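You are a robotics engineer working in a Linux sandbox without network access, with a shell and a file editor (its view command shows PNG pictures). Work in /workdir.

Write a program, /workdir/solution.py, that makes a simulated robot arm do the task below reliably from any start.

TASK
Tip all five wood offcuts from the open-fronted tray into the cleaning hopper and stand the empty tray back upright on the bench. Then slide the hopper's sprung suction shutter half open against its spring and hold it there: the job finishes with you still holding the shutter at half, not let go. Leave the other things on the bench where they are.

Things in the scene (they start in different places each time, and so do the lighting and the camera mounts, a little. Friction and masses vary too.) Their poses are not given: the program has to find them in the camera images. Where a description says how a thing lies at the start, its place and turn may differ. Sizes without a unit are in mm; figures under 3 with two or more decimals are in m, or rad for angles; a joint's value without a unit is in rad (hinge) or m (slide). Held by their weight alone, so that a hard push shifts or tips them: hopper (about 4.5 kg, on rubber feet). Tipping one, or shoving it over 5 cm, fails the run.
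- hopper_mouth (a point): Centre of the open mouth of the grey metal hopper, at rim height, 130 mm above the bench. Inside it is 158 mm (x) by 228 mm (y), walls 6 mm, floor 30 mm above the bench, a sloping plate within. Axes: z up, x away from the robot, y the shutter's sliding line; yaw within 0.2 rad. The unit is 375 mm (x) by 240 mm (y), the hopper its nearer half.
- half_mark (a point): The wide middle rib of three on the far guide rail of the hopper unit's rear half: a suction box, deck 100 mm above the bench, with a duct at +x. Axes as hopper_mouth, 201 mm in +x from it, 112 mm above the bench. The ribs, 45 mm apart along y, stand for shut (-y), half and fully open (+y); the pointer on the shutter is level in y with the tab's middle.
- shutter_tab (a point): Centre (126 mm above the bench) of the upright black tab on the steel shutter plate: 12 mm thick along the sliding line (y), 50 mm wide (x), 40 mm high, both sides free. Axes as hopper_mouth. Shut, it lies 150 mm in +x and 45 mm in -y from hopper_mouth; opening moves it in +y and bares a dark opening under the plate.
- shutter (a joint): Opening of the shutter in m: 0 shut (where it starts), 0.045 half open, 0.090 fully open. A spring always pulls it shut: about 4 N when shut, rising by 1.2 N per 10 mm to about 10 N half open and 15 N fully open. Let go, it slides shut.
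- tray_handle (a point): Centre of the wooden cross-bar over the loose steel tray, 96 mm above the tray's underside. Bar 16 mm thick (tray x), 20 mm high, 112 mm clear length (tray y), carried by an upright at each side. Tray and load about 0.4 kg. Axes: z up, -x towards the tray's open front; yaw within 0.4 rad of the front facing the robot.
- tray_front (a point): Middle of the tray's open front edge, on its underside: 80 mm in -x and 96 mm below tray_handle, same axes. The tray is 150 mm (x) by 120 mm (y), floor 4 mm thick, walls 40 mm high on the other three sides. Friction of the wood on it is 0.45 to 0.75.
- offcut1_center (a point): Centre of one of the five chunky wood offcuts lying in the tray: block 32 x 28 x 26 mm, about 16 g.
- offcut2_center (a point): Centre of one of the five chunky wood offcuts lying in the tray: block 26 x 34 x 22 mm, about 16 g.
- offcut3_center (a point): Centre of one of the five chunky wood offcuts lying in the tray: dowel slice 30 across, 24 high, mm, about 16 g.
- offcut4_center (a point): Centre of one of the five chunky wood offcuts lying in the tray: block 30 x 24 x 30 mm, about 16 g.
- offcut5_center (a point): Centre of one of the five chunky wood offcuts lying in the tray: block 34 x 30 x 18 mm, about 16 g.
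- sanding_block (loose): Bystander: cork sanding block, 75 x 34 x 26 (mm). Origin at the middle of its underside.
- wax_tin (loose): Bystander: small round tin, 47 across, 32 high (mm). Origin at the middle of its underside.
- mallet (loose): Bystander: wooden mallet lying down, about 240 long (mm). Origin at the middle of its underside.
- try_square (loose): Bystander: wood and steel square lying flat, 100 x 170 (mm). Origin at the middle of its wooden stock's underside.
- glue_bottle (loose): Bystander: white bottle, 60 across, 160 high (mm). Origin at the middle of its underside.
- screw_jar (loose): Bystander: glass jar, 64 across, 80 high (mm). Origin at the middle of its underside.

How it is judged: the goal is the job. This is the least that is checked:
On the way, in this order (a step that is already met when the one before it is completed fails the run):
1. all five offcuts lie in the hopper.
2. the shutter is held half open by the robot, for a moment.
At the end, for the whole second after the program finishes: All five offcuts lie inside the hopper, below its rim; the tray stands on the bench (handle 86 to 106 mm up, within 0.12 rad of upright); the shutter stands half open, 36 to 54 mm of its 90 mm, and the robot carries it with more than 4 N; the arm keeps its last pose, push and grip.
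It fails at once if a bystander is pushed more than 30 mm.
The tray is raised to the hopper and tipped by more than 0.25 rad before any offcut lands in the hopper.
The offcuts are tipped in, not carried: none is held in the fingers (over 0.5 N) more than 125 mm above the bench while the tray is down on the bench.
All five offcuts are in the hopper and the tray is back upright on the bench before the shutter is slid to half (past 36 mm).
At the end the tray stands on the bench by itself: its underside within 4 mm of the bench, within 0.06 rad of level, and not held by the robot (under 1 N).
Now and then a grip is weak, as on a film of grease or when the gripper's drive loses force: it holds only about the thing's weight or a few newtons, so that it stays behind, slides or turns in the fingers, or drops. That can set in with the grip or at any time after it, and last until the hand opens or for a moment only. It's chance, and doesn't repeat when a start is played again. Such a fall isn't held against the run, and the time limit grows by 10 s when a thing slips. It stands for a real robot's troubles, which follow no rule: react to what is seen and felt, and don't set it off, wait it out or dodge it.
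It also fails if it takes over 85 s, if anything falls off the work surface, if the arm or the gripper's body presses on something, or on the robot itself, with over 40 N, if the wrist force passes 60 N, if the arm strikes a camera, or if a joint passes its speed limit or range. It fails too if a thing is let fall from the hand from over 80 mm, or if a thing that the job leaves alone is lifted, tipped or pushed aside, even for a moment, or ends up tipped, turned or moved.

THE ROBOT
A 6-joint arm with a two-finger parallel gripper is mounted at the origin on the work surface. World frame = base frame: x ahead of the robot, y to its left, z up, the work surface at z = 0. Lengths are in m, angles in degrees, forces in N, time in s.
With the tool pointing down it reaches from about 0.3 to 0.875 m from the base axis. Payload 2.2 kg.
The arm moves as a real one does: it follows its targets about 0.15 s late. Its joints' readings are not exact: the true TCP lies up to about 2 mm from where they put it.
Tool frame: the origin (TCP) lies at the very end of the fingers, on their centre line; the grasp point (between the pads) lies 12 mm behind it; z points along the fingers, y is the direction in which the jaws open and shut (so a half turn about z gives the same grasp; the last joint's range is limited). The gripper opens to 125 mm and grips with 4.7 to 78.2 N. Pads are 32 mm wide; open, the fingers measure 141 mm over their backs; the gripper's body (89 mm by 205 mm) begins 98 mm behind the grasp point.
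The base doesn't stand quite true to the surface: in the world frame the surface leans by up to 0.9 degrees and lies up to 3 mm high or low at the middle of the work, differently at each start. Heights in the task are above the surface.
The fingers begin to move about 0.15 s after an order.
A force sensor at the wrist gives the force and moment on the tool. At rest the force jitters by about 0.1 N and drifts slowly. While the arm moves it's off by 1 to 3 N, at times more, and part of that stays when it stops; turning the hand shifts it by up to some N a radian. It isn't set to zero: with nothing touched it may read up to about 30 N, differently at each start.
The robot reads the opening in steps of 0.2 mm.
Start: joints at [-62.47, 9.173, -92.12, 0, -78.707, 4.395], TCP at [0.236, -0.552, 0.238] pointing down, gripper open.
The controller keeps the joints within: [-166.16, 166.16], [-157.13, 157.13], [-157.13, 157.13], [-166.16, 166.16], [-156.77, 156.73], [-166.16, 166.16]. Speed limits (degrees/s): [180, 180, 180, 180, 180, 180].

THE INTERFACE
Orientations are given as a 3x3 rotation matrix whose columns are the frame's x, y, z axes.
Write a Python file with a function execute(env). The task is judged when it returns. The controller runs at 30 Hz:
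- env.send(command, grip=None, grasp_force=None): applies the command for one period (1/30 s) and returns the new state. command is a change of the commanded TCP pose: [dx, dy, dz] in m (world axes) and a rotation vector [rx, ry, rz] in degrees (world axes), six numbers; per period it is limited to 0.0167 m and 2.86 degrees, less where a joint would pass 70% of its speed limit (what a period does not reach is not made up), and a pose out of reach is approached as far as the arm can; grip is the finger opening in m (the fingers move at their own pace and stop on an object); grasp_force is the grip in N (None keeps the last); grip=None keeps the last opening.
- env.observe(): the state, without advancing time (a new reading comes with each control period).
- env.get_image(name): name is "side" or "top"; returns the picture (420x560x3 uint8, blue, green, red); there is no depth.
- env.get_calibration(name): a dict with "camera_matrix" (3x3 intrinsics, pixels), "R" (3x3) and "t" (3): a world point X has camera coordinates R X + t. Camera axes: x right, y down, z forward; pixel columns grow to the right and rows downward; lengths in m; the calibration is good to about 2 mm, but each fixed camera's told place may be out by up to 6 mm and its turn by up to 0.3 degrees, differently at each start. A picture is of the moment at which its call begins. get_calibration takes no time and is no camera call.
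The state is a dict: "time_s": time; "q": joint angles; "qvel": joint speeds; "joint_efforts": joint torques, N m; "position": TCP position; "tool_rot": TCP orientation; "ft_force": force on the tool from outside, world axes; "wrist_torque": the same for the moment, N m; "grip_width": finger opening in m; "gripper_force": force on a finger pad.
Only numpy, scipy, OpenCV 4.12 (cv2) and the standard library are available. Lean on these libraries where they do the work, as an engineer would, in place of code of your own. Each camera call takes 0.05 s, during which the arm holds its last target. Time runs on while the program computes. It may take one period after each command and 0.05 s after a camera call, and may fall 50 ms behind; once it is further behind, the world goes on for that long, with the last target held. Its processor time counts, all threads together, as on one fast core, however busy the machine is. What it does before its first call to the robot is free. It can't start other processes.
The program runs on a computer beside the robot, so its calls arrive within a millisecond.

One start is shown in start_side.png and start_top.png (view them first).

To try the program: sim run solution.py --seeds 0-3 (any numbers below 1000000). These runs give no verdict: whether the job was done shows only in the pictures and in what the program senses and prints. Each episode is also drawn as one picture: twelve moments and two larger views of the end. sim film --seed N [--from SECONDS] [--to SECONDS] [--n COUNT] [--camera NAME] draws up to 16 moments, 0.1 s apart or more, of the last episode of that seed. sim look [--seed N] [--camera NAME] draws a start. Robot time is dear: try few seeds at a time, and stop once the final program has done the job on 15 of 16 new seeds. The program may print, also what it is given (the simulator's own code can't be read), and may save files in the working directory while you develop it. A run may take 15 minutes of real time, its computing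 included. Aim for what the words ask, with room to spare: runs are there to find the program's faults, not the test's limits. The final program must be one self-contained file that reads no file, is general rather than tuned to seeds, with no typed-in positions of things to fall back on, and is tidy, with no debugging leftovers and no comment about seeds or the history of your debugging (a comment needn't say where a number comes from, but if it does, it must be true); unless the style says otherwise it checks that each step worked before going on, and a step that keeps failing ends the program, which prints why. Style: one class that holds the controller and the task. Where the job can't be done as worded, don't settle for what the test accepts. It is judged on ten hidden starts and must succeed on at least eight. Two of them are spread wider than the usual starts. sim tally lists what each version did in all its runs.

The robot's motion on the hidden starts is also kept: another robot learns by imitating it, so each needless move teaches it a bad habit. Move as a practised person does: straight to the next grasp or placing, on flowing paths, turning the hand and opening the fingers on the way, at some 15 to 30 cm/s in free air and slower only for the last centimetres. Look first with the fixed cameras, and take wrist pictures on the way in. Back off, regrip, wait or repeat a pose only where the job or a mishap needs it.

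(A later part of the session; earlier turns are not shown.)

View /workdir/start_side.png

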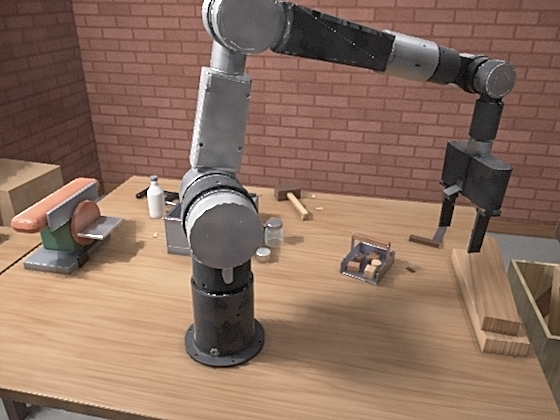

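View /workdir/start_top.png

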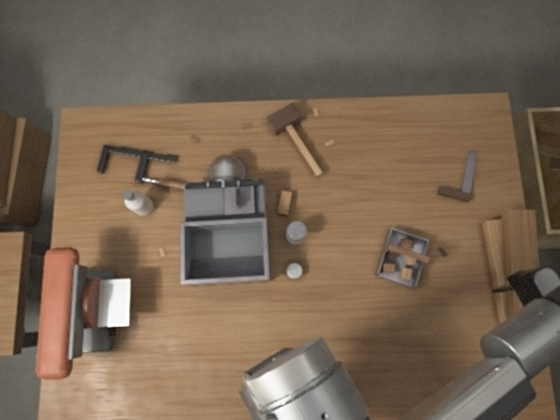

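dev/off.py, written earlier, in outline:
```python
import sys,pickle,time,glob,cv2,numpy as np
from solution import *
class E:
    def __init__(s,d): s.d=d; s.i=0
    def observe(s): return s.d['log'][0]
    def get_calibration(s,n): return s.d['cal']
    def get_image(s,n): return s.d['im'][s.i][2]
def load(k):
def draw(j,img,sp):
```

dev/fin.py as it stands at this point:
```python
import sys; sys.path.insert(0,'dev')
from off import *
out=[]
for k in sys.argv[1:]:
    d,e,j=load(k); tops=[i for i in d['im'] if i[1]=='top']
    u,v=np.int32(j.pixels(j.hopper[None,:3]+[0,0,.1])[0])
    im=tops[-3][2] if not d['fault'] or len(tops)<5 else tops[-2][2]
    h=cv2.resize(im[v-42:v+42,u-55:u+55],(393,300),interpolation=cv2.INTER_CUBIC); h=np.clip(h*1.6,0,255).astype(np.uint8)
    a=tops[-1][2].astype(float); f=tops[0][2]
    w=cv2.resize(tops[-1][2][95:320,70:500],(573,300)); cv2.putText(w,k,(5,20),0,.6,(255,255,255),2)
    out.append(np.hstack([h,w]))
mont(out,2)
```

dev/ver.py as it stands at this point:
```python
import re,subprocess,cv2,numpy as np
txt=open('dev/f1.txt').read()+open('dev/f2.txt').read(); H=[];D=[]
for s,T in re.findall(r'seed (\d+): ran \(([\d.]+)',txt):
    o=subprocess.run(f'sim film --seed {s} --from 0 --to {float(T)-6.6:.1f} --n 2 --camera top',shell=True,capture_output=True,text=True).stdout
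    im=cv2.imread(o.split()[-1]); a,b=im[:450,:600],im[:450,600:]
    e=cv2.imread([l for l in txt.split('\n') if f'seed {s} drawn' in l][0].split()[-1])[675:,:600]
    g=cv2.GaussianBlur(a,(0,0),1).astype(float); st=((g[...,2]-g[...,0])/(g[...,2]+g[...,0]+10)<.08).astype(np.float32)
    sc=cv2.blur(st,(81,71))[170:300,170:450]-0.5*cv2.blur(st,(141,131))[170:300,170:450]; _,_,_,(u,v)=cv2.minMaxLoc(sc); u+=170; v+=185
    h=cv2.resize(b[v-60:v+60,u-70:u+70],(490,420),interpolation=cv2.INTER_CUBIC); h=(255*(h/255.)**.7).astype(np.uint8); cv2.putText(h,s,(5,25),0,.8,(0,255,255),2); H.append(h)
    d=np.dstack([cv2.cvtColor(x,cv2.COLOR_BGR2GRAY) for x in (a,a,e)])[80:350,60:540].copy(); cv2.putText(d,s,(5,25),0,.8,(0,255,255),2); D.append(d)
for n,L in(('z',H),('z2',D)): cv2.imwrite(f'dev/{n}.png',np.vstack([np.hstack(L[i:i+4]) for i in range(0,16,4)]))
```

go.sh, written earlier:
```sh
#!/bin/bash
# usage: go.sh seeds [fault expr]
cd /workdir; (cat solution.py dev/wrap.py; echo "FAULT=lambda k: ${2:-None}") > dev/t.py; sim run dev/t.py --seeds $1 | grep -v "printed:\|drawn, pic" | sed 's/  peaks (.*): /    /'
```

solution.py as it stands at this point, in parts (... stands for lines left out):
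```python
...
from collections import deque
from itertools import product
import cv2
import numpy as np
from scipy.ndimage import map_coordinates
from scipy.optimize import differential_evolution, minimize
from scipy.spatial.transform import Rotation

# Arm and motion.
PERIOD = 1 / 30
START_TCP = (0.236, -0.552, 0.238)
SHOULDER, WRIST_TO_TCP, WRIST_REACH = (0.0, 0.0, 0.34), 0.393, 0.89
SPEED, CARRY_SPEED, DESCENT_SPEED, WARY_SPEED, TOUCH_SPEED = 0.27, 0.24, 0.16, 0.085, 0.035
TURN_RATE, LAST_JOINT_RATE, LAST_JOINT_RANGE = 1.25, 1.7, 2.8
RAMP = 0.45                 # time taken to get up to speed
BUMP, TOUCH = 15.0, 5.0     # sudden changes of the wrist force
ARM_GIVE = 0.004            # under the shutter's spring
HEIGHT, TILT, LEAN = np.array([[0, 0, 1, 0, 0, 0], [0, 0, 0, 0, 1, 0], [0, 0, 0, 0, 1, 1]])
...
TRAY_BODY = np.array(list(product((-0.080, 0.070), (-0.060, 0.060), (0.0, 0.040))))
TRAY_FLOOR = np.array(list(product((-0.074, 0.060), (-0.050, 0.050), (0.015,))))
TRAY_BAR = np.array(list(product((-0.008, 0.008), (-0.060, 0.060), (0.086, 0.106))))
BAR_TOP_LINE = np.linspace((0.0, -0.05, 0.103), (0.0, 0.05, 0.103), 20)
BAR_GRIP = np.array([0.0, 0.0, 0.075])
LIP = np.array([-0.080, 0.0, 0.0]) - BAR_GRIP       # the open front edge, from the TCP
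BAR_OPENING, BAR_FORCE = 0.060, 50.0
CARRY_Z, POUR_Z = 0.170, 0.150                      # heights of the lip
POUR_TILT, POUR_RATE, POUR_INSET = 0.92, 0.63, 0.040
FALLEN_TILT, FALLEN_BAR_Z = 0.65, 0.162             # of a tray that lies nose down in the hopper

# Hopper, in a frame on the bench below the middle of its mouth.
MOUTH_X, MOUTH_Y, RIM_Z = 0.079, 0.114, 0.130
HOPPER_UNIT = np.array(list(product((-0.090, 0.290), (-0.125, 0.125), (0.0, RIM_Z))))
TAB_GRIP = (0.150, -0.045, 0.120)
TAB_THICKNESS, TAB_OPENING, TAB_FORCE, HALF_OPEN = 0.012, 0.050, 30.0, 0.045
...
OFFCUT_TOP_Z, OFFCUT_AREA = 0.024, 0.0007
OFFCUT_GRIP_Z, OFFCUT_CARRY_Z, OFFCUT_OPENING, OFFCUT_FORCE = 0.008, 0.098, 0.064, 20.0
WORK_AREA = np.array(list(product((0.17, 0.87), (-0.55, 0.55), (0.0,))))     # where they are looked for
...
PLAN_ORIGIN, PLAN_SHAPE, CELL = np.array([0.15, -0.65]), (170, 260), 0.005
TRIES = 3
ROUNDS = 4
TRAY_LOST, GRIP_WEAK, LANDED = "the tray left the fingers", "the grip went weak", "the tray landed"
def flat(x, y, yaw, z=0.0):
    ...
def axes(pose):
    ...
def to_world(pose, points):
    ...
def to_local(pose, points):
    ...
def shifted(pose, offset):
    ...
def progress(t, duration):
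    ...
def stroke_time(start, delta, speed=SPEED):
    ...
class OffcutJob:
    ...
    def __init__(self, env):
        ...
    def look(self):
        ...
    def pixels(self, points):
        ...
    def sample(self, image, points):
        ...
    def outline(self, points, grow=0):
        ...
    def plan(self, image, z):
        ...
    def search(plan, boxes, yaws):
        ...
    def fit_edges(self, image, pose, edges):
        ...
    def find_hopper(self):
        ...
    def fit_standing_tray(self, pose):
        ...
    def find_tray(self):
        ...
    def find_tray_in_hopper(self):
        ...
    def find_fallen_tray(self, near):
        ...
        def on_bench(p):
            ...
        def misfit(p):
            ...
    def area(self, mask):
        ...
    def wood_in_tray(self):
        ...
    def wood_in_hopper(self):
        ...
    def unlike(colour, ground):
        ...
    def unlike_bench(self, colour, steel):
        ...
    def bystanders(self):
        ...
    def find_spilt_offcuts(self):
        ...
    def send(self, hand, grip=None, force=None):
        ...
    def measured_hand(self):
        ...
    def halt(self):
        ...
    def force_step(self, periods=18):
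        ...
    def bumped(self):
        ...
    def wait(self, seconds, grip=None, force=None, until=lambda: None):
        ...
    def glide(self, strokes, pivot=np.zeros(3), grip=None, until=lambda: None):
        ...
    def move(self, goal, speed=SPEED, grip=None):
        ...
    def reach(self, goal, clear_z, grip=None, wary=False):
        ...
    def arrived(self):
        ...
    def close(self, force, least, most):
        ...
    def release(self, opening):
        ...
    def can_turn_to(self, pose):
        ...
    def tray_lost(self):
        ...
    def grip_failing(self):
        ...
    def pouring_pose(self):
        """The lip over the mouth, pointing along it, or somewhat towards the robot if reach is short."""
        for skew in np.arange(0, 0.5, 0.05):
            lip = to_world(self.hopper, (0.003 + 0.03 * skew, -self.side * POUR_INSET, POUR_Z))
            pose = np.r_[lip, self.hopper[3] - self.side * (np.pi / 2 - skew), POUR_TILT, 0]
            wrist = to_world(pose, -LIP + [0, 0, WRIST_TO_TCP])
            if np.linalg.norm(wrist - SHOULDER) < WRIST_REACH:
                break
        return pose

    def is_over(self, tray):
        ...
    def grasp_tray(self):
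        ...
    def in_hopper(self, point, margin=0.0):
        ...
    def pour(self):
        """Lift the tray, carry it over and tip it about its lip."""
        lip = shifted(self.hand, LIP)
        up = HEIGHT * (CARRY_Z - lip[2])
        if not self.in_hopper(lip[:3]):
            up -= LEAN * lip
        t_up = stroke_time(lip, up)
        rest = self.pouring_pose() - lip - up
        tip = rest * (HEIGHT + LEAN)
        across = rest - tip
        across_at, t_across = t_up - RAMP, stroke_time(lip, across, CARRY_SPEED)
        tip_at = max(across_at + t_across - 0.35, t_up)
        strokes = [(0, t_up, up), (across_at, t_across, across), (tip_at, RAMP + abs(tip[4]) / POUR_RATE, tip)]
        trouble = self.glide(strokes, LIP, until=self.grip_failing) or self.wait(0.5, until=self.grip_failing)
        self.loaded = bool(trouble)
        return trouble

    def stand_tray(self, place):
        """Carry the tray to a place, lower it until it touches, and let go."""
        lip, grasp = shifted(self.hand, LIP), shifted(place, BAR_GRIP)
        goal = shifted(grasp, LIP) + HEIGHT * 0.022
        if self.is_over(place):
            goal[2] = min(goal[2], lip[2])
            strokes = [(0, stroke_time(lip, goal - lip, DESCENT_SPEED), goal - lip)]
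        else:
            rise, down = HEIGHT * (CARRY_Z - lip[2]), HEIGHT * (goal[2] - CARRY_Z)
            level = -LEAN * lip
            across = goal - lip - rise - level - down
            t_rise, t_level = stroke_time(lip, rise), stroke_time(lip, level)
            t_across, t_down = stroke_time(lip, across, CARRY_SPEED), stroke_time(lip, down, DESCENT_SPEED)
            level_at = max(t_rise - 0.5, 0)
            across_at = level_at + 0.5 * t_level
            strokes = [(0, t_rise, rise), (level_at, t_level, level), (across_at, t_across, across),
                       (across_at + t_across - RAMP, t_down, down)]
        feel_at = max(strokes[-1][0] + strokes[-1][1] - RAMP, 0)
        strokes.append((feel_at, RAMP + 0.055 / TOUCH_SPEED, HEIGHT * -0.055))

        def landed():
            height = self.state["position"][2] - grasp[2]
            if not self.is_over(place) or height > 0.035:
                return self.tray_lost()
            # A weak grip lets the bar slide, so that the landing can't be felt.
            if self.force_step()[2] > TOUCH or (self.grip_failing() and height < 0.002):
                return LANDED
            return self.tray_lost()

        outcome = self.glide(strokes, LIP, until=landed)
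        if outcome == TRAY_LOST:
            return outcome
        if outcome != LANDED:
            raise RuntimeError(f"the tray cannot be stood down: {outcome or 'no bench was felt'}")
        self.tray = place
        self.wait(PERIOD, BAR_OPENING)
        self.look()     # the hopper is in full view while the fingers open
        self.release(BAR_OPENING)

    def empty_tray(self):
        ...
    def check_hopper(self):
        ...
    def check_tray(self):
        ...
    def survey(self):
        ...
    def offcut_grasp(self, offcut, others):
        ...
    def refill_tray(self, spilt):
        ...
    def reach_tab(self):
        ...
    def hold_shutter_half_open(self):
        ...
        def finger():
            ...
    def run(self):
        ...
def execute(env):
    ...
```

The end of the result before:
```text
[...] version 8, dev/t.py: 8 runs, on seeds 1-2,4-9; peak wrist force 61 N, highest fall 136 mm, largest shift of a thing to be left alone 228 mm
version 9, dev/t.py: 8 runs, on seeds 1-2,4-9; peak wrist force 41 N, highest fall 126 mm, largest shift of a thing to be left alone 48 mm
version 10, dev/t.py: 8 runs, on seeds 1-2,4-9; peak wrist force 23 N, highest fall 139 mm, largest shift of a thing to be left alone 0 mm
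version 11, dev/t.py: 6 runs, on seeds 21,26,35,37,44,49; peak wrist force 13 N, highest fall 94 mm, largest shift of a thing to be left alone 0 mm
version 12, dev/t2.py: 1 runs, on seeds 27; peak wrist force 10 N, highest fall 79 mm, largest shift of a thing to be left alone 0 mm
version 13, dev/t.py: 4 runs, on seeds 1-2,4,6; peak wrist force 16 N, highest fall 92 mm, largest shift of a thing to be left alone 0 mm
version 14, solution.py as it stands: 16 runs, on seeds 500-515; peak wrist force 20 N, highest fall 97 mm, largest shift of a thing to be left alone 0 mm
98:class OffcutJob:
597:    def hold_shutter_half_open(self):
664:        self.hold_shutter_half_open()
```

```bash
cd /workdir; sim tally; cat > dev/plate.py <<'E'
import sys; sys.path.insert(0,'dev')
from off import *
out=[]
for k in (9,31,33,20,1,17,22,26):
    d=pickle.load(open(f'dev/s{k}.pkl','rb')); e=E(dict(log=[d['state']],cal=d['top_cal'],im=[(0,0,d['top'][0])])); j=OffcutJob(e)
    im=np.mean(d['top'],0).mean(2).astype(np.float32); s=np.sign(j.hopper[1])
    X,Z=np.meshgrid(np.arange(-.1,.1,.0004),np.arange(.15,0,-.0004))
    v=j.sample(im,to_world(j.hopper,np.c_[X.ravel(),X.ravel()*0+s*.114,Z.ravel()])).reshape(X.shape)
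    a=cv2.cvtColor(np.clip((v-np.percentile(v,2))/(np.percentile(v,70)-np.percentile(v,2))*190,0,255).astype(np.uint8),cv2.COLOR_GRAY2BGR)
    for z in (.03,.08,.13): cv2.line(a,(0,int((.15-z)/.0004)),(500,int((.15-z)/.0004)),(0,255,0),1)
    for x in (-.079,-.06,0): cv2.line(a,(int((x+.1)/.0004),0),(int((x+.1)/.0004),375),(0,0,255),1)
    out.append(a)
mont(out,4)
E
python3 dev/plate.py
```

View /workdir/dev/z.png

```text
versions 1-2: 46 runs
version 3, dev/exp.py: 2 runs, on seeds 0,3; peak wrist force 12 N, highest fall 79 mm, largest shift of a thing to be left alone 0 mm
version 4, dev/t.py: 8 runs, on seeds 1-2,4-9; peak wrist force 15 N, highest fall 89 mm, largest shift of a thing to be left alone 0 mm
version 5, dev/t.py: 8 runs, on seeds 1-2,4-9; peak wrist force 8 N, highest fall 136 mm, largest shift of a thing to be left alone 31 mm
version 6, dev/t.py: 4 runs, on seeds 10-13; peak wrist force 16 N, highest fall 90 mm, largest shift of a thing to be left alone 0 mm
version 7, dev/spill.py: 5 runs, on seeds 10-14; peak wrist force 16 N, highest fall 29 mm, largest shift of a thing to be left alone 2 mm
version 8, dev/t.py: 8 runs, on seeds 1-2,4-9; peak wrist force 61 N, highest fall 136 mm, largest shift of a thing to be left alone 228 mm
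version 9, dev/t.py: 8 runs, on seeds 1-2,4-9; peak wrist force 41 N, highest fall 126 mm, largest shift of a thing to be left alone 48 mm
version 10, dev/t.py: 8 runs, on seeds 1-2,4-9; peak wrist force 23 N, highest fall 139 mm, largest shift of a thing to be left alone 0 mm
version 11, dev/t.py: 6 runs, on seeds 21,26,35,37,44,49; peak wrist force 13 N, highest fall 94 mm, largest shift of a thing to be left alone 0 mm
version 12, dev/t2.py: 1 runs, on seeds 27; peak wrist force 10 N, highest fall 79 mm, largest shift of a thing to be left alone 0 mm
version 13, dev/t.py: 4 runs, on seeds 1-2,4,6; peak wrist force 16 N, highest fall 92 mm, largest shift of a thing to be left alone 0 mm
version 14, solution.py as it stands: 16 runs, on seeds 500-515; peak wrist force 20 N, highest fall 97 mm, largest shift of a thing to be left alone 0 mm
```

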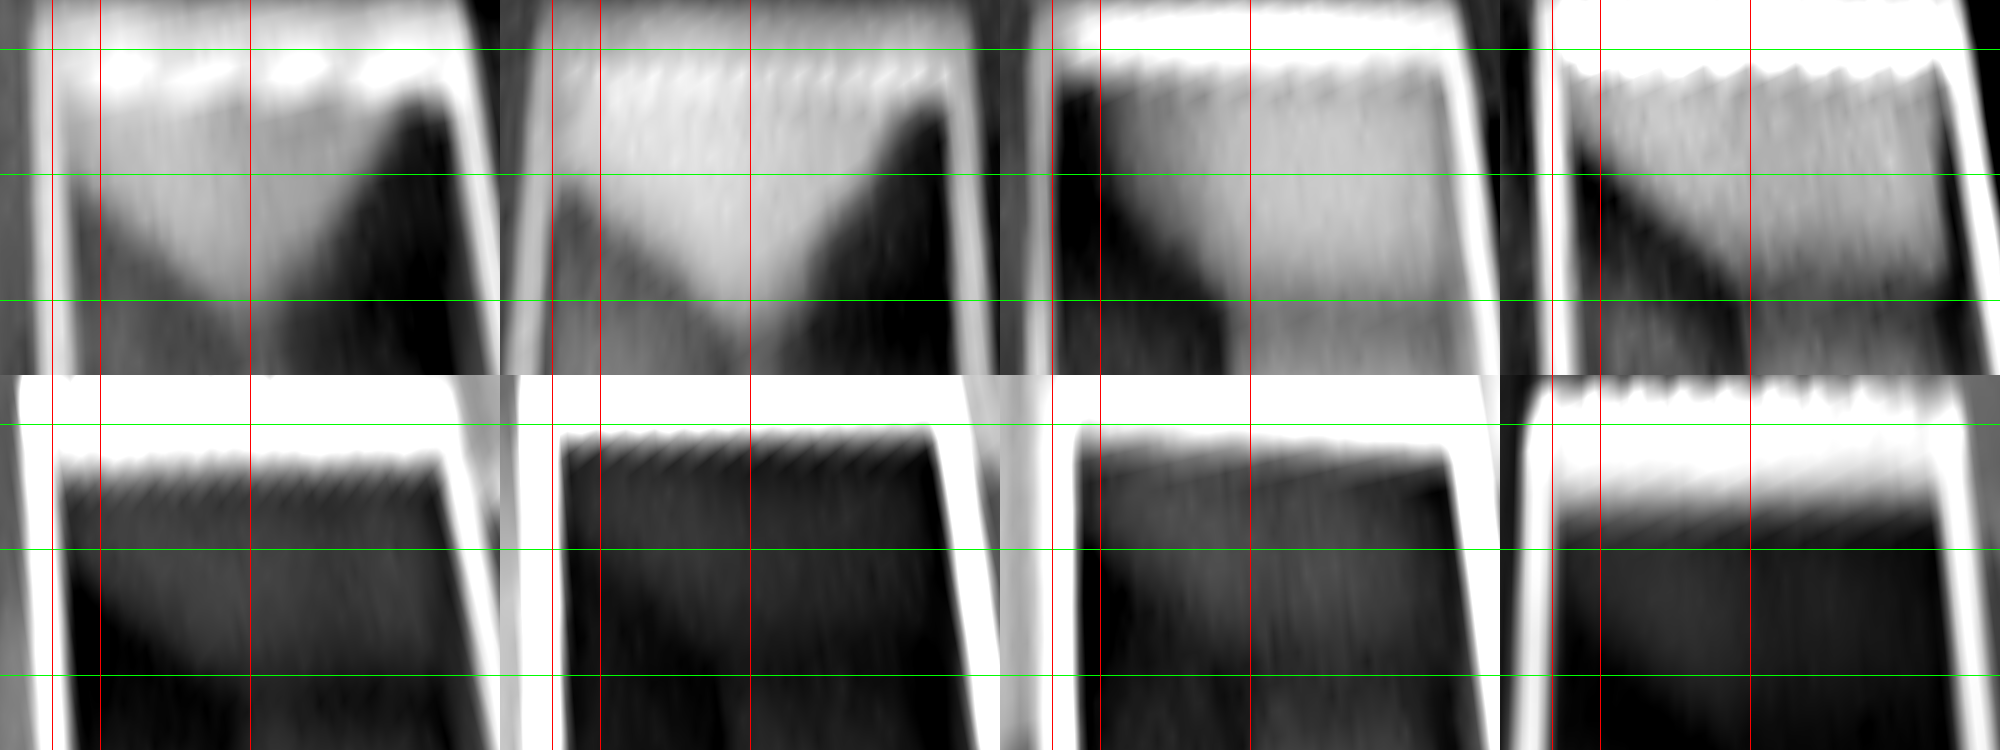

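```bash
cd /workdir; python3 - <<'E'
s=open('solution.py').read()
def rep(a,b,n=1):
    global s
    assert s.count(a)==n,(a,s.count(a)); s=s.replace(a,b)
rep("CARRY_Z, POUR_Z = 0.170, 0.150 ","CARRY_Z, POUR_Z = 0.170, 0.106 ")
rep("POUR_TILT, POUR_RATE, POUR_INSET = 0.92, 0.63, 0.040","POUR_TILT, POUR_RATE = 0.92, 0.63")
rep("0.393, 0.89","0.393, 0.90")
rep('''        """The lip over the mouth, pointing along it, or somewhat towards the robot if reach is short."""
        for skew in np.arange(0, 0.5, 0.05):
            lip = to_world(self.hopper, (0.003 + 0.03 * skew, -self.side * POUR_INSET, POUR_Z))''','''        """The lip in the mouth, pointing along it, or somewhat towards the robot if reach is short."""
        for skew in np.arange(0, 0.31, 0.05):
            lip = to_world(self.hopper, (-0.02 * skew, 0, POUR_Z))''')
rep('''carry it over and tip it about its lip."""''','''carry it over and tip it, dipping its lip into the mouth to keep the fall short."""''')
rep('''        tip = rest * (HEIGHT + LEAN)
        across = rest - tip
''','''        tip, dip = rest * LEAN, rest * HEIGHT
        across = rest - tip - dip
''')
rep('''        strokes = [(0, t_up, up), (across_at, t_across, across), (tip_at, RAMP + abs(tip[4]) / POUR_RATE, tip)]
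''','''        strokes = [(0, t_up, up), (across_at, t_across, across), (tip_at, RAMP + abs(tip[4]) / POUR_RATE, tip),
                   (tip_at + 0.2, 0.9, dip)]    # late enough for the tray's underside to clear the rim
''')
rep("level_at = max(t_rise - 0.5, 0)","level_at = max(t_rise - 0.4, 0)")
open('solution.py','w').write(s)
E
cat > dev/reach.py <<'E'
import sys; sys.path.insert(0,'dev')
from off import *
D=[]
for k in range(46):
    d=pickle.load(open(f'dev/s{k}.pkl','rb')); j=OffcutJob(E(dict(log=[d['state']],cal=d['top_cal'],im=[(0,0,d['top'][0])]))); p=j.pouring_pose()
    D.append((np.linalg.norm(to_world(p,-LIP+[0,0,WRIST_TO_TCP])-SHOULDER),p[3]-j.hopper[3]+j.side*np.pi/2,k))
print(np.round(sorted(D)[-5:],3))
E
python3 dev/reach.py
cat > dev/clear.py <<'E'
import sys; sys.path.insert(0,'dev')
from off import *
for k in sys.argv[1:]:
    d,e,j=load(k); L=d['log']; F=np.array([l['ft_force'] for l in L]); T=np.array([l['wrist_torque'] for l in L]); cl=[];xs=[];st=[]
    for i,l in enumerate(L):
        if not(l['gripper_force']>20 and .014<l['grip_width']<.02): continue
        j.state=l; j.hand=flat(0,0,j.hopper[3]-j.side*np.pi/2); h=j.measured_hand(); tr=shifted(h,-BAR_GRIP)
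        P=to_local(j.hopper,to_world(tr,[(x,y,0) for x in np.linspace(-.08,.07,151) for y in(-.06,.06)]))
        if P[:,2].min()<.135 and abs(P[0,1])<.11 and abs(P[0,0])<.1:
            m=abs(abs(P[:,1])-.116)<.004; cl.append(P[m,2].min()-.13 if m.any() else 1); xs+=list(P[P[:,2]<.135,0]); st.append(np.linalg.norm(F[i]-np.median(F[i-10:i],0)))
    print(k,'rim clearance %.0f  x extent %.0f %.0f  force step %.1f'%(min(cl)*1e3,min(xs)*1e3,max(xs)*1e3,max(st)))
E
dev/go.sh 1,9,21,26,37,44 | tee dev/o.txt; K=$(grep "log " dev/o.txt | awk '{print $2}'); python3 dev/clear.py $K; python3 dev/fin.py $K; sim tally | tail -1
```

View /workdir/dev/z.png

```text
[[ 0.783  0.    31.   ]
 [ 0.791  0.     1.   ]
 [ 0.815  0.    17.   ]
 [ 0.817  0.     9.   ]
 [ 0.819  0.    33.   ]]
seed 1: ran (21.92 s, 0.14 s of it while the program computed)
    {'wrist_N': 14.52, 'joint_speed': 0.65}
    key 91110 fault None
    Holding the shutter 45 mm open against 10.6 N.
    log 91110_6
seed 9: ran (24.02 s, 0.21 s of it while the program computed)
    {'wrist_N': 15.56, 'joint_speed': 0.48}
    key 25568 fault None
    Holding the shutter 45 mm open against 10.1 N.
    log 25568_5
seed 21: ran (21.47 s, 0.12 s of it while the program computed)
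    {'wrist_N': 11.45, 'joint_speed': 0.4}
    key 65559 fault None
    Holding the shutter 44 mm open against 10.1 N.
    log 65559_1
seed 26: ran (20.37 s, 0.15 s of it while the program computed)
    {'wrist_N': 17.58, 'joint_speed': 0.53}
    key 72756 fault None
    Holding the shutter 44 mm open against 9.8 N.
    log 72756_1
seed 37: ran (27.25 s, 0.12 s of it while the program computed)
    {'wrist_N': 13.62, 'joint_speed': 0.46}
    key 64734 fault None
    Gripping the tray again: the grip went weak.
    Holding the shutter 44 mm open against 9.7 N.
    ODD GRIP [[5.4333, 0.016, 21.0794, 0.0], [5.5, 0.016, 6.3617, 0.0]] 3
    log 64734_1
seed 44: ran (19.29 s, 0.11 s of it while the program computed)
    {'wrist_N': 10.78, 'joint_speed': 0.62}
    key 35342 fault None
    Holding the shutter 45 mm open against 10.0 N.
    log 35342_1
6 run
91110_6 rim clearance 33  x extent -61 61  force step 2.5
25568_5 rim clearance 32  x extent -61 61  force step 2.7
65559_1 rim clearance 33  x extent -61 61  force step 2.8
72756_1 rim clearance 32  x extent -61 60  force step 2.5
64734_1 rim clearance 33  x extent -61 61  force step 3.1
35342_1 rim clearance 33  x extent -61 61  force step 2.0
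The program as it stands hasn't run.
```

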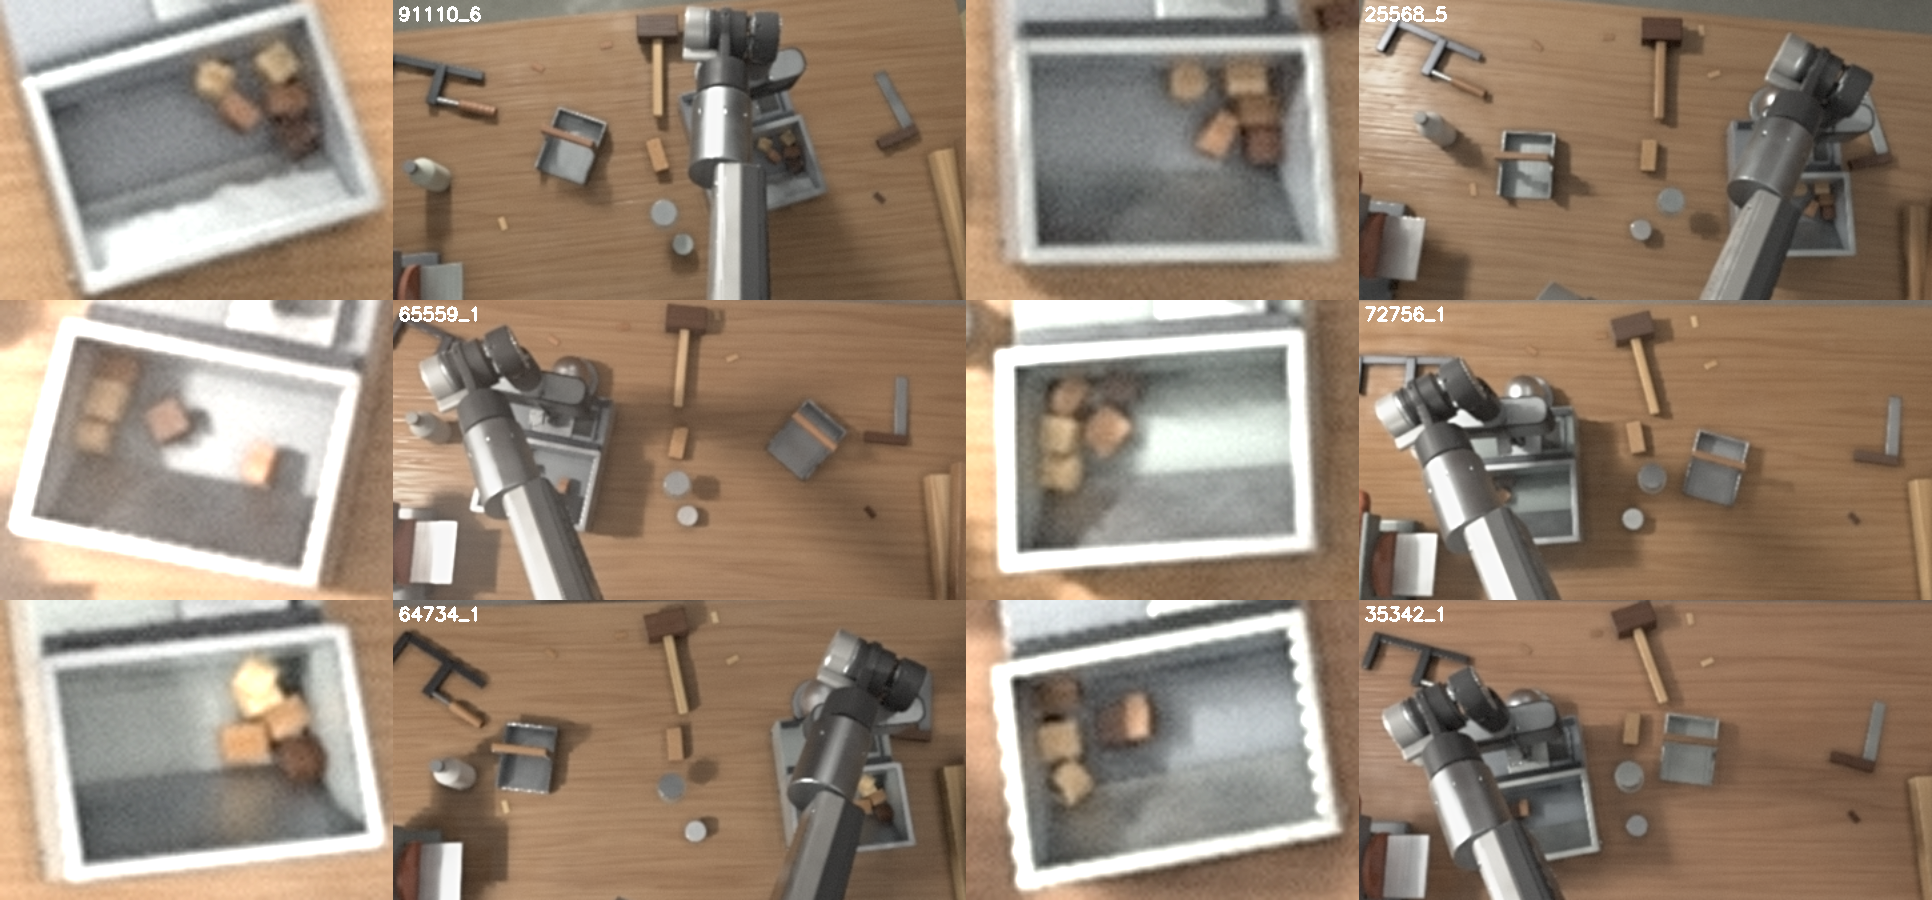

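```bash
cd /workdir; sim tally | tail -2; sed -i 's/^POUR_TILT, POUR_RATE = 0.92, 0.63/POUR_TILT, POUR_RATE, POUR_INSET = 0.92, 0.63, 0.016/; s/(-0.02 \* skew, 0, POUR_Z)/(-0.02 * skew, -self.side * POUR_INSET, POUR_Z)/' solution.py; grep -n POUR_INSET solution.py
(cat solution.py dev/wrap.py; echo "FAULT=lambda k: None; WRIST_REACH=0.66") > dev/t2.py; sim run dev/t2.py --seeds 21,27 | grep -v drawn | tee dev/o.txt;  sim tally | tail -2
dev/go.sh 5,6 "{57392:(3.2,'drop'),46709:(4.2,'drop')}[k]" | tee dev/o2.txt;  python3 dev/clear.py $(grep "log " dev/o.txt | awk '{print $2}'); python3 dev/fin.py $(cat dev/o.txt dev/o2.txt | grep "log " | awk '{print $2}')
```

View /workdir/dev/z.png

```text
version 15, dev/t.py: 6 runs, on seeds 1,9,21,26,37,44; peak wrist force 18 N, highest fall 55 mm, largest shift of a thing to be left alone 0 mm
The program as it stands hasn't run.
37:POUR_TILT, POUR_RATE, POUR_INSET = 0.92, 0.63, 0.016
415:            lip = to_world(self.hopper, (-0.02 * skew, -self.side * POUR_INSET, POUR_Z))
seed 21: ran (21.47 s, 0.26 s of it while the program computed)
  peaks (forces smoothed over 0.04 s; joint_speed as a share of its limit): {'wrist_N': 10.37, 'joint_speed': 0.42}
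  printed:
    key 65559 fault None
    Holding the shutter 44 mm open against 10.1 N.
    log 65559_2
seed 27: ran (22.29 s, 0.07 s of it while the program computed)
  peaks (forces smoothed over 0.04 s; joint_speed as a share of its limit): {'wrist_N': 10.27, 'joint_speed': 0.53}
  printed:
    key 56790 fault None
    Holding the shutter 44 mm open against 9.6 N.
    log 56790_1
2 run
version 16, dev/t2.py: 2 runs, on seeds 21,27; peak wrist force 10 N, highest fall 52 mm, largest shift of a thing to be left alone 0 mm
The program as it stands hasn't run.
seed 5: ran (34.47 s, 0.7 s of it while the program computed)
    {'wrist_N': 26.09, 'joint_speed': 0.68}
    key 57392 fault (3.2, 'drop')
    Taking a fresh look: the tray left the fingers.
    Taking a fresh look: offcuts may have been spilt.
    Holding the shutter 44 mm open against 10.3 N.
    ODD GRIP [[8.0417, 0.0167, 0.0, 0.0], [14.625, 0.0165, 47.3369, 0.0]] 12
    log 57392_5
seed 6: ran (37.92 s, 1.75 s of it while the program computed)
    {'wrist_N': 18.17, 'joint_speed': 0.63}
    key 46709 fault (4.2, 'drop')
    Taking a fresh look: the tray left the fingers.
    Taking a fresh look: offcuts may have been spilt.
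    Holding the shutter 44 mm open against 10.1 N.
    ODD GRIP [[8.275, 0.0167, 0.5872, 0.0], [24.6583, 0.0225, 48.7084, 0.0]] 203
    log 46709_6
2 run
65559_2 rim clearance 20  x extent -65 65  force step 2.6
56790_1 rim clearance 20  x extent -66 63  force step 2.5
```

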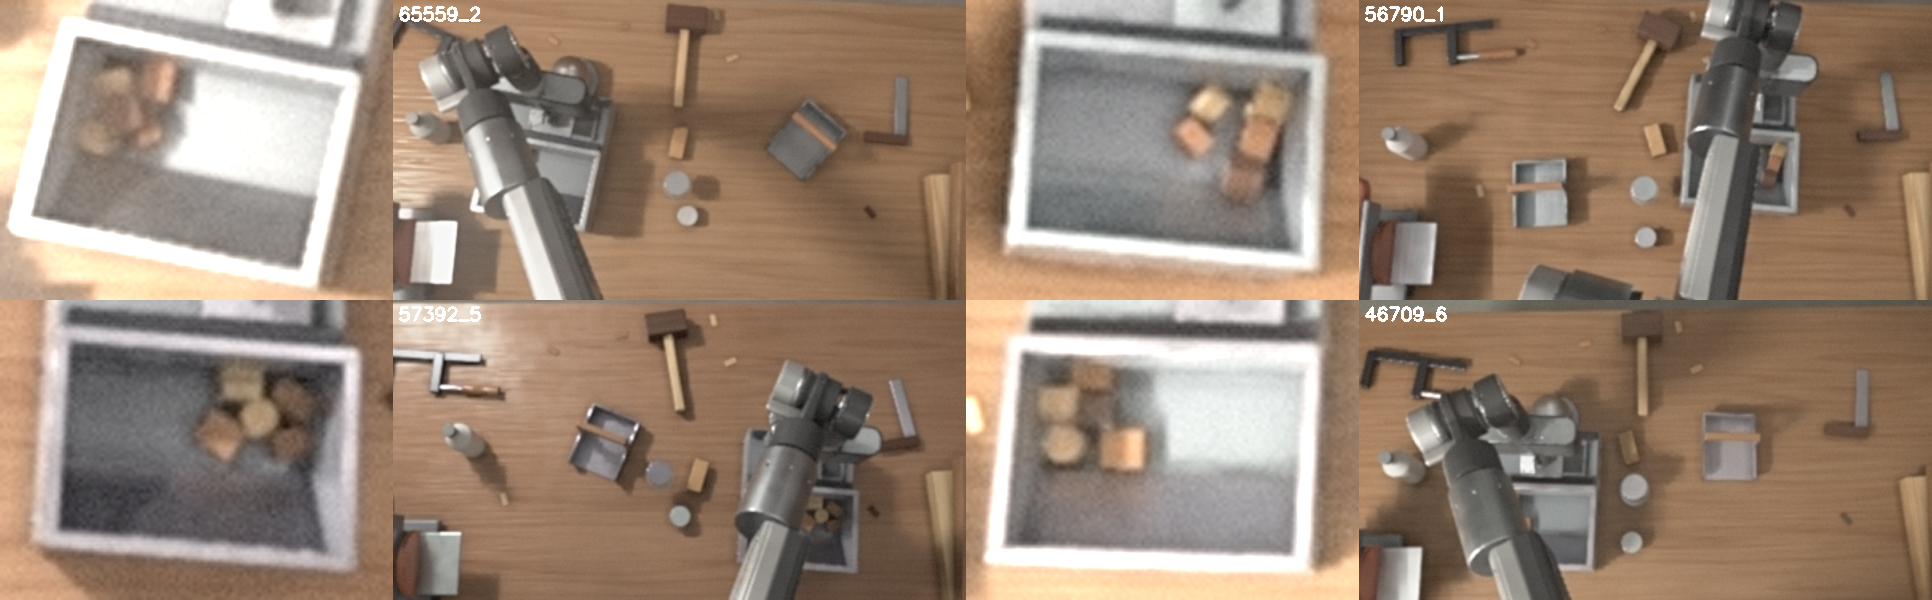

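```bash
cd /workdir; md5sum solution.py; awk 'length>120' solution.py; sim run solution.py --seeds 700-707 > dev/f1.txt; sim run solution.py --seeds 708-715 > dev/f2.txt; cat dev/f1.txt dev/f2.txt | grep -v "printed:\|drawn" | sed 's/  peaks (.*): /    /'; sim tally | tail -1; python3 dev/ver.py
```

View /workdir/dev/z.png

View /workdir/dev/z2.png

```text
91289e5a6786c856186d0aaca9f47071  solution.py
seed 700: ran (23.73 s, 0.15 s of it while the program computed)
    {'wrist_N': 11.0, 'joint_speed': 0.56}
    Holding the shutter 45 mm open against 9.9 N.
seed 701: ran (22.8 s, 0.42 s of it while the program computed)
    {'wrist_N': 11.97, 'joint_speed': 0.57}
    Holding the shutter 45 mm open against 10.2 N.
seed 702: ran (22.25 s, 0.23 s of it while the program computed)
    {'wrist_N': 10.89, 'joint_speed': 0.57}
    Holding the shutter 45 mm open against 10.1 N.
seed 703: ran (22.28 s, 0.13 s of it while the program computed)
    {'wrist_N': 17.75, 'joint_speed': 0.65}
    Holding the shutter 45 mm open against 10.2 N.
seed 704: ran (22.02 s, 0.14 s of it while the program computed)
    {'wrist_N': 11.97, 'joint_speed': 0.64}
    Holding the shutter 45 mm open against 10.2 N.
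seed 705: ran (19.06 s, 0.14 s of it while the program computed)
    {'wrist_N': 10.04, 'joint_speed': 0.63}
    Holding the shutter 44 mm open against 10.5 N.
seed 706: ran (20.92 s, 0.17 s of it while the program computed)
    {'wrist_N': 10.47, 'joint_speed': 0.61}
    Holding the shutter 44 mm open against 10.3 N.
seed 707: ran (21.07 s, 0.25 s of it while the program computed)
    {'wrist_N': 10.36, 'joint_speed': 0.64}
    Holding the shutter 44 mm open against 10.5 N.
8 run
seed 708: ran (24.99 s, 0.07 s of it while the program computed)
    {'wrist_N': 11.18, 'joint_speed': 0.55}
    Holding the shutter 45 mm open against 10.4 N.
seed 709: ran (19.37 s, 0.25 s of it while the program computed)
    {'wrist_N': 17.62, 'joint_speed': 0.67}
    Holding the shutter 47 mm open against 10.6 N.
seed 710: ran (20.78 s, 0.13 s of it while the program computed)
    {'wrist_N': 10.49, 'joint_speed': 0.66}
    Holding the shutter 46 mm open against 10.2 N.
seed 711: ran (21.17 s, 0.15 s of it while the program computed)
    {'wrist_N': 10.79, 'joint_speed': 0.53}
    Holding the shutter 44 mm open against 10.1 N.
seed 712: ran (20.92 s, 0.2 s of it while the program computed)
    {'wrist_N': 10.61, 'joint_speed': 0.65}
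    Holding the shutter 44 mm open against 9.7 N.
seed 713: ran (22.2 s, 0.15 s of it while the program computed)
    {'wrist_N': 15.17, 'joint_speed': 0.62}
    Holding the shutter 45 mm open against 10.9 N.
seed 714: ran (21.72 s, 0.07 s of it while the program computed)
    {'wrist_N': 12.42, 'joint_speed': 0.54}
    Holding the shutter 45 mm open against 10.6 N.
seed 715: ran (23.77 s, 0.25 s of it while the program computed)
    {'wrist_N': 10.94, 'joint_speed': 0.54}
    Holding the shutter 44 mm open against 10.2 N.
8 run
version 18, solution.py as it stands: 16 runs, on seeds 700-715; peak wrist force 18 N, highest fall 54 mm, largest shift of a thing to be left alone 0 mm
```

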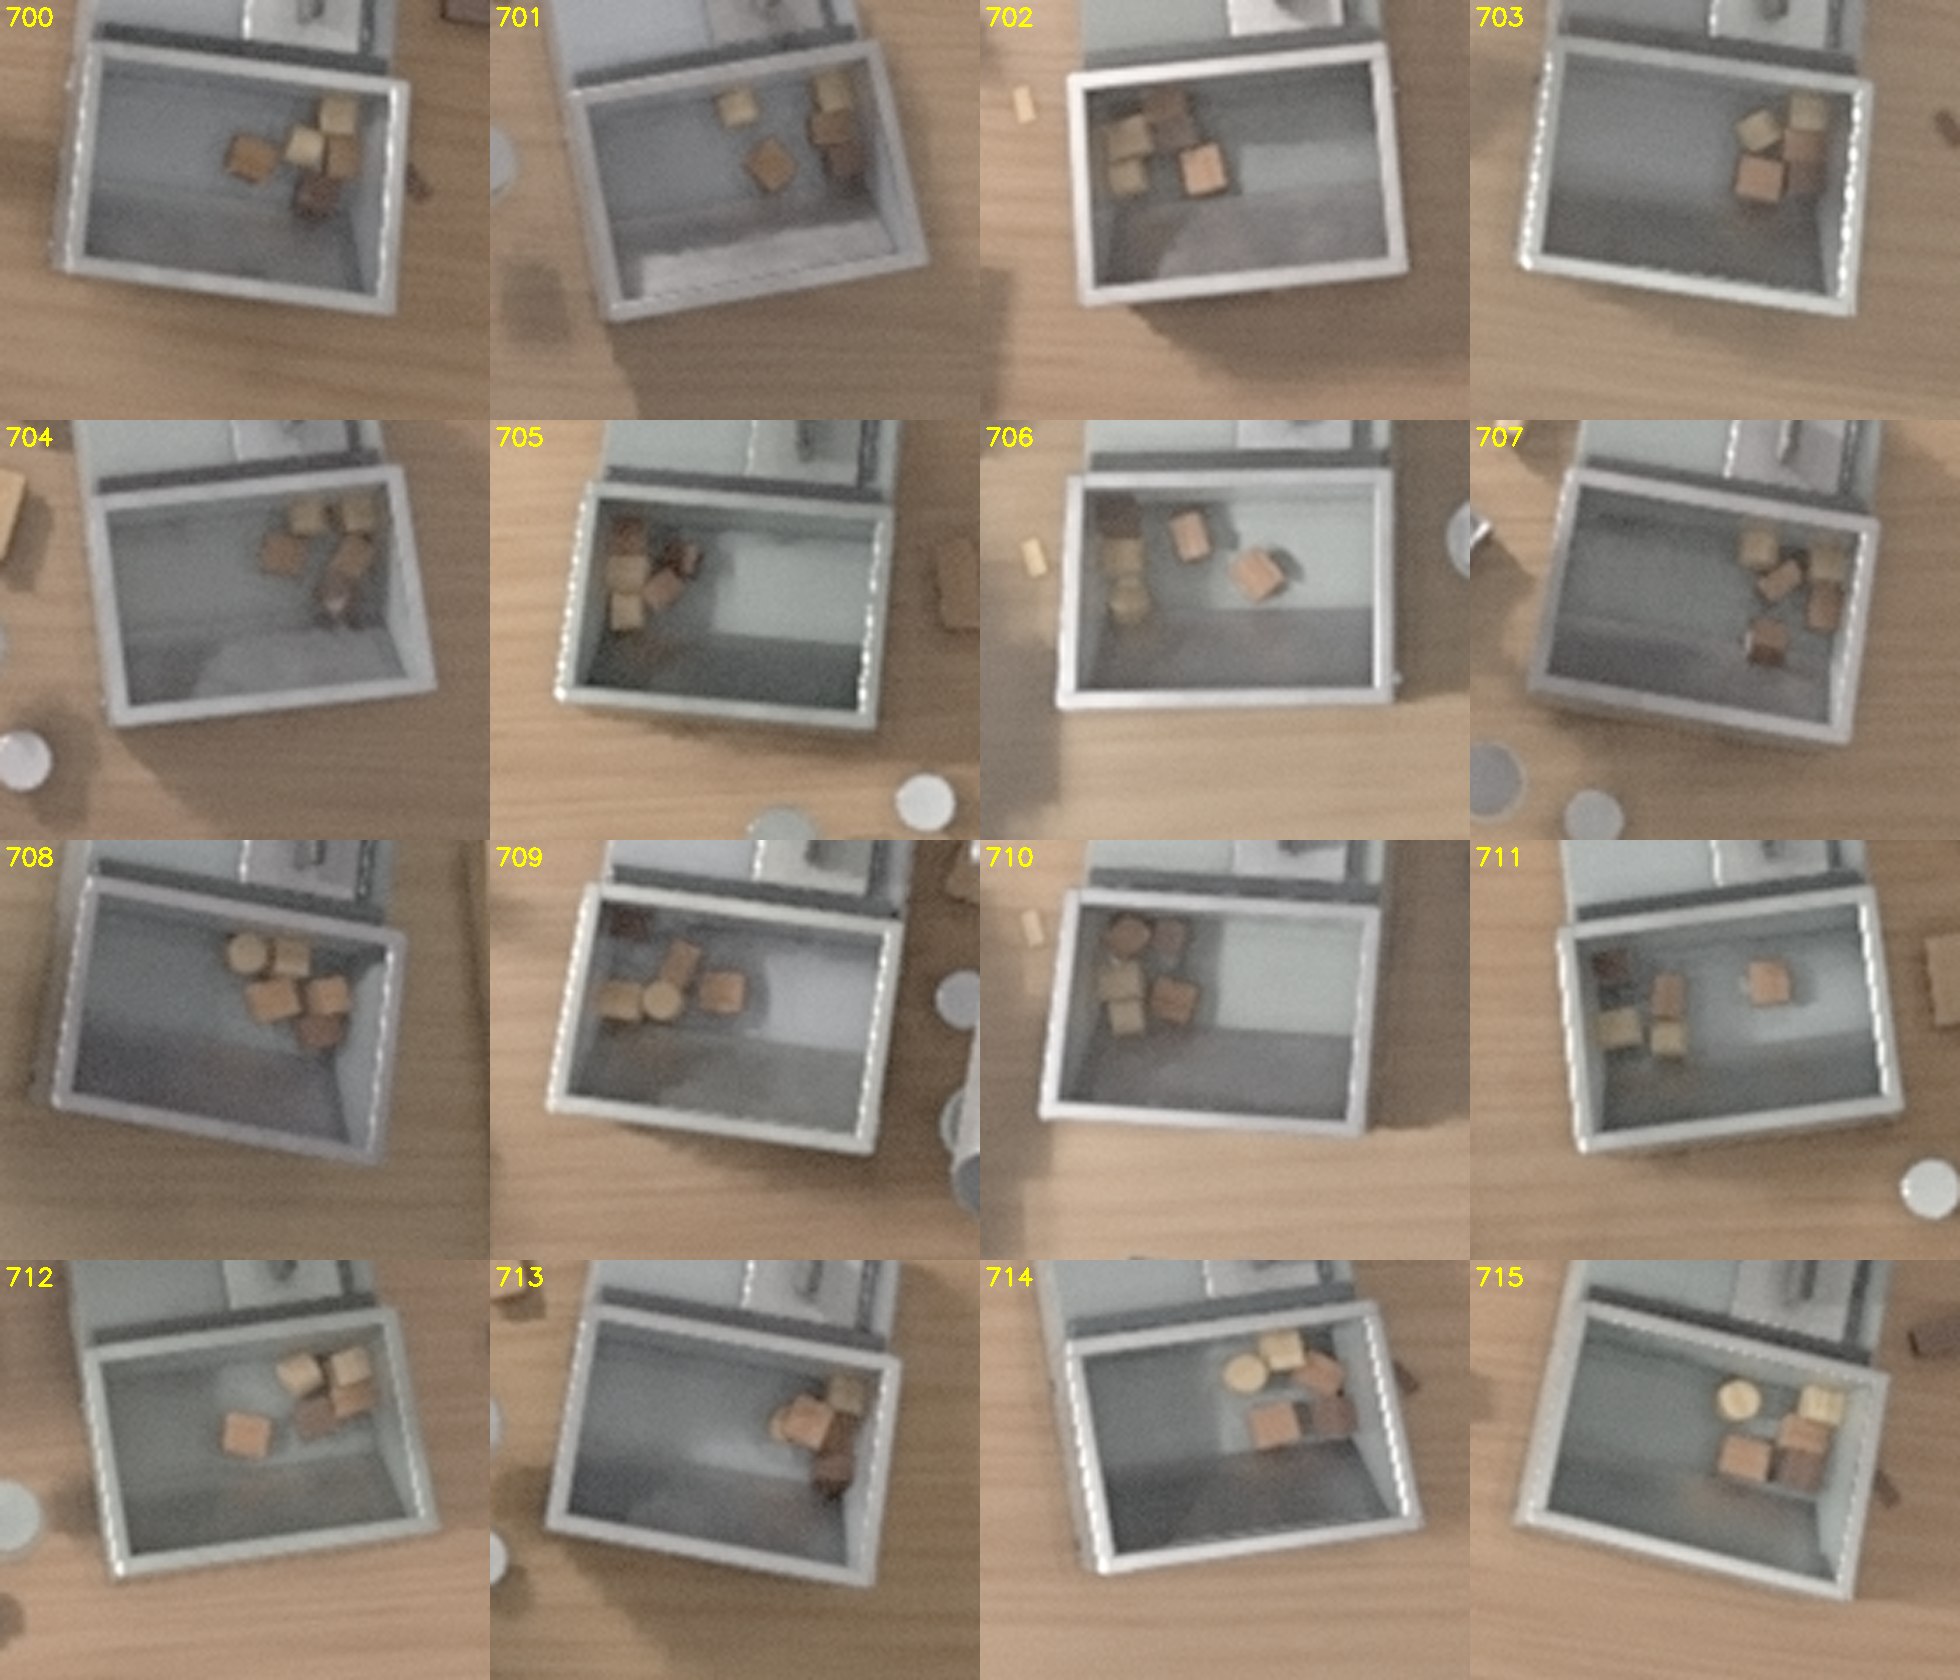

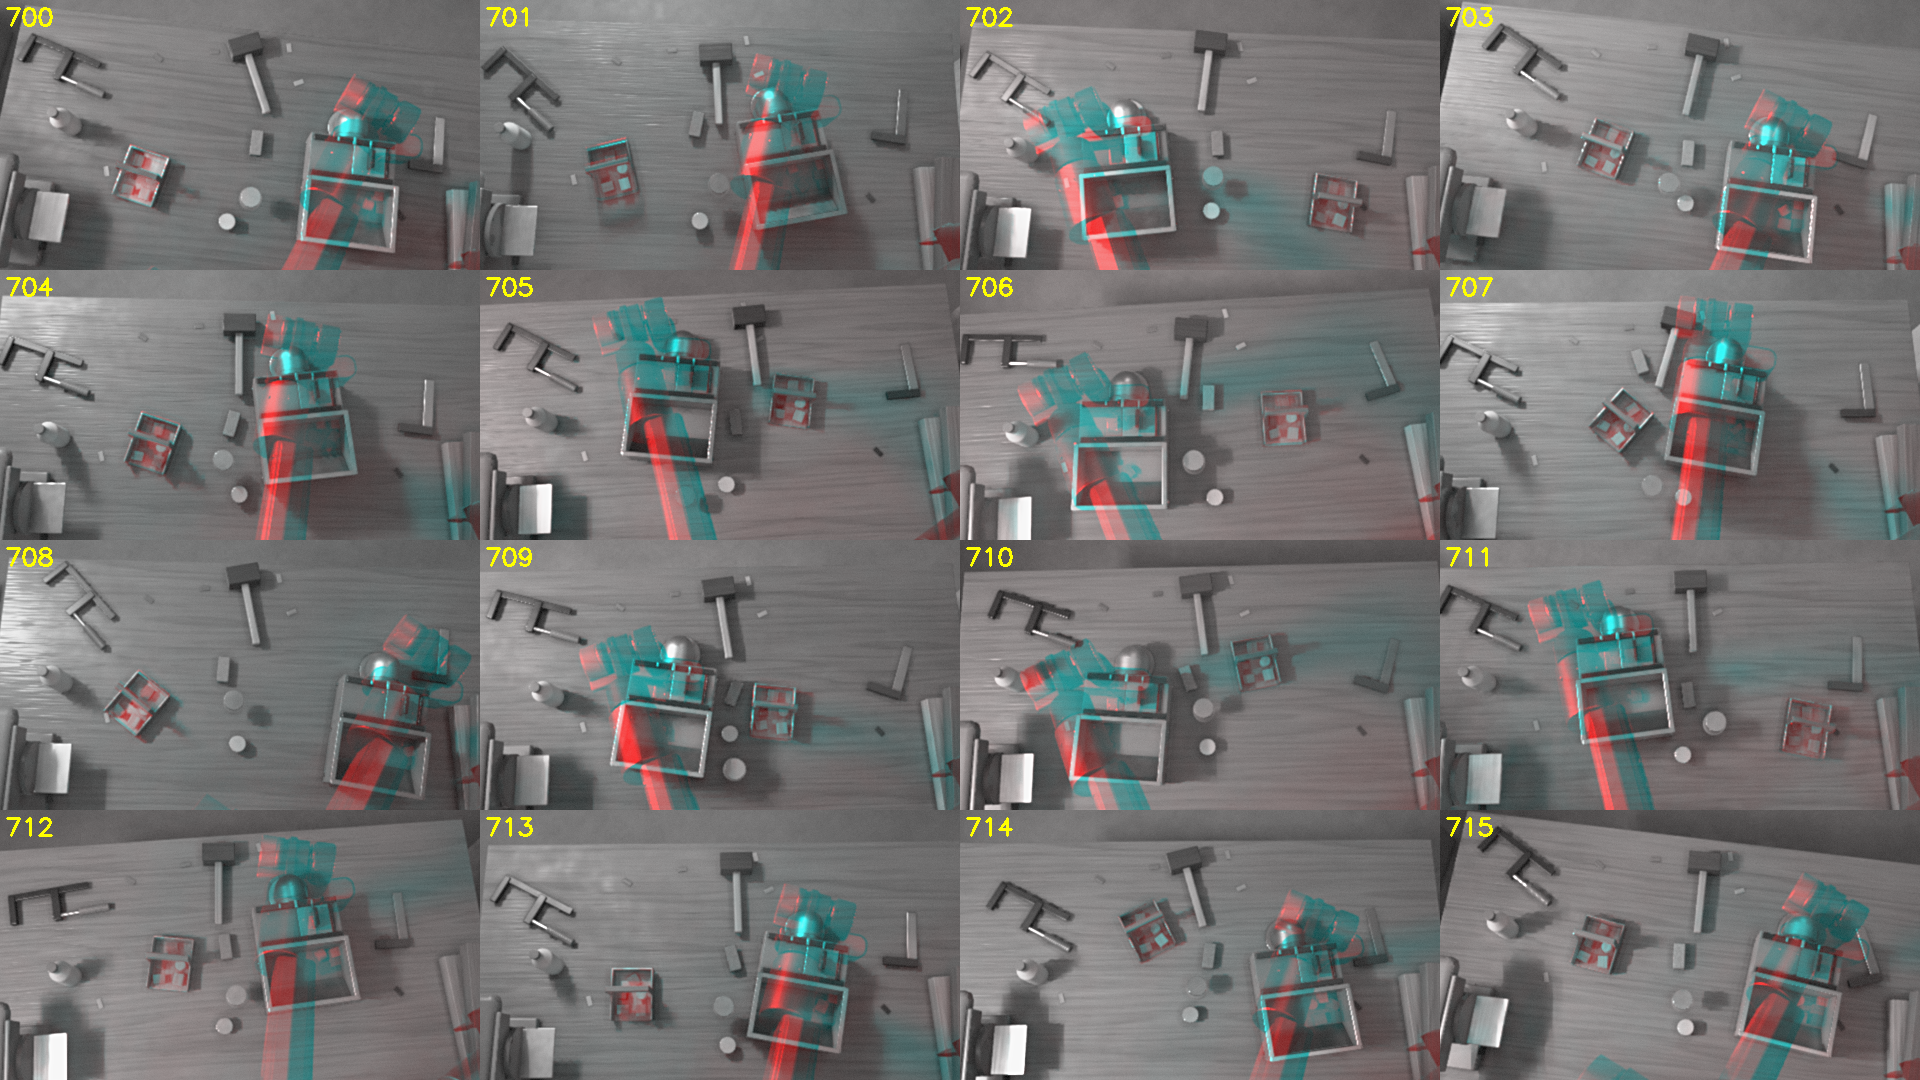

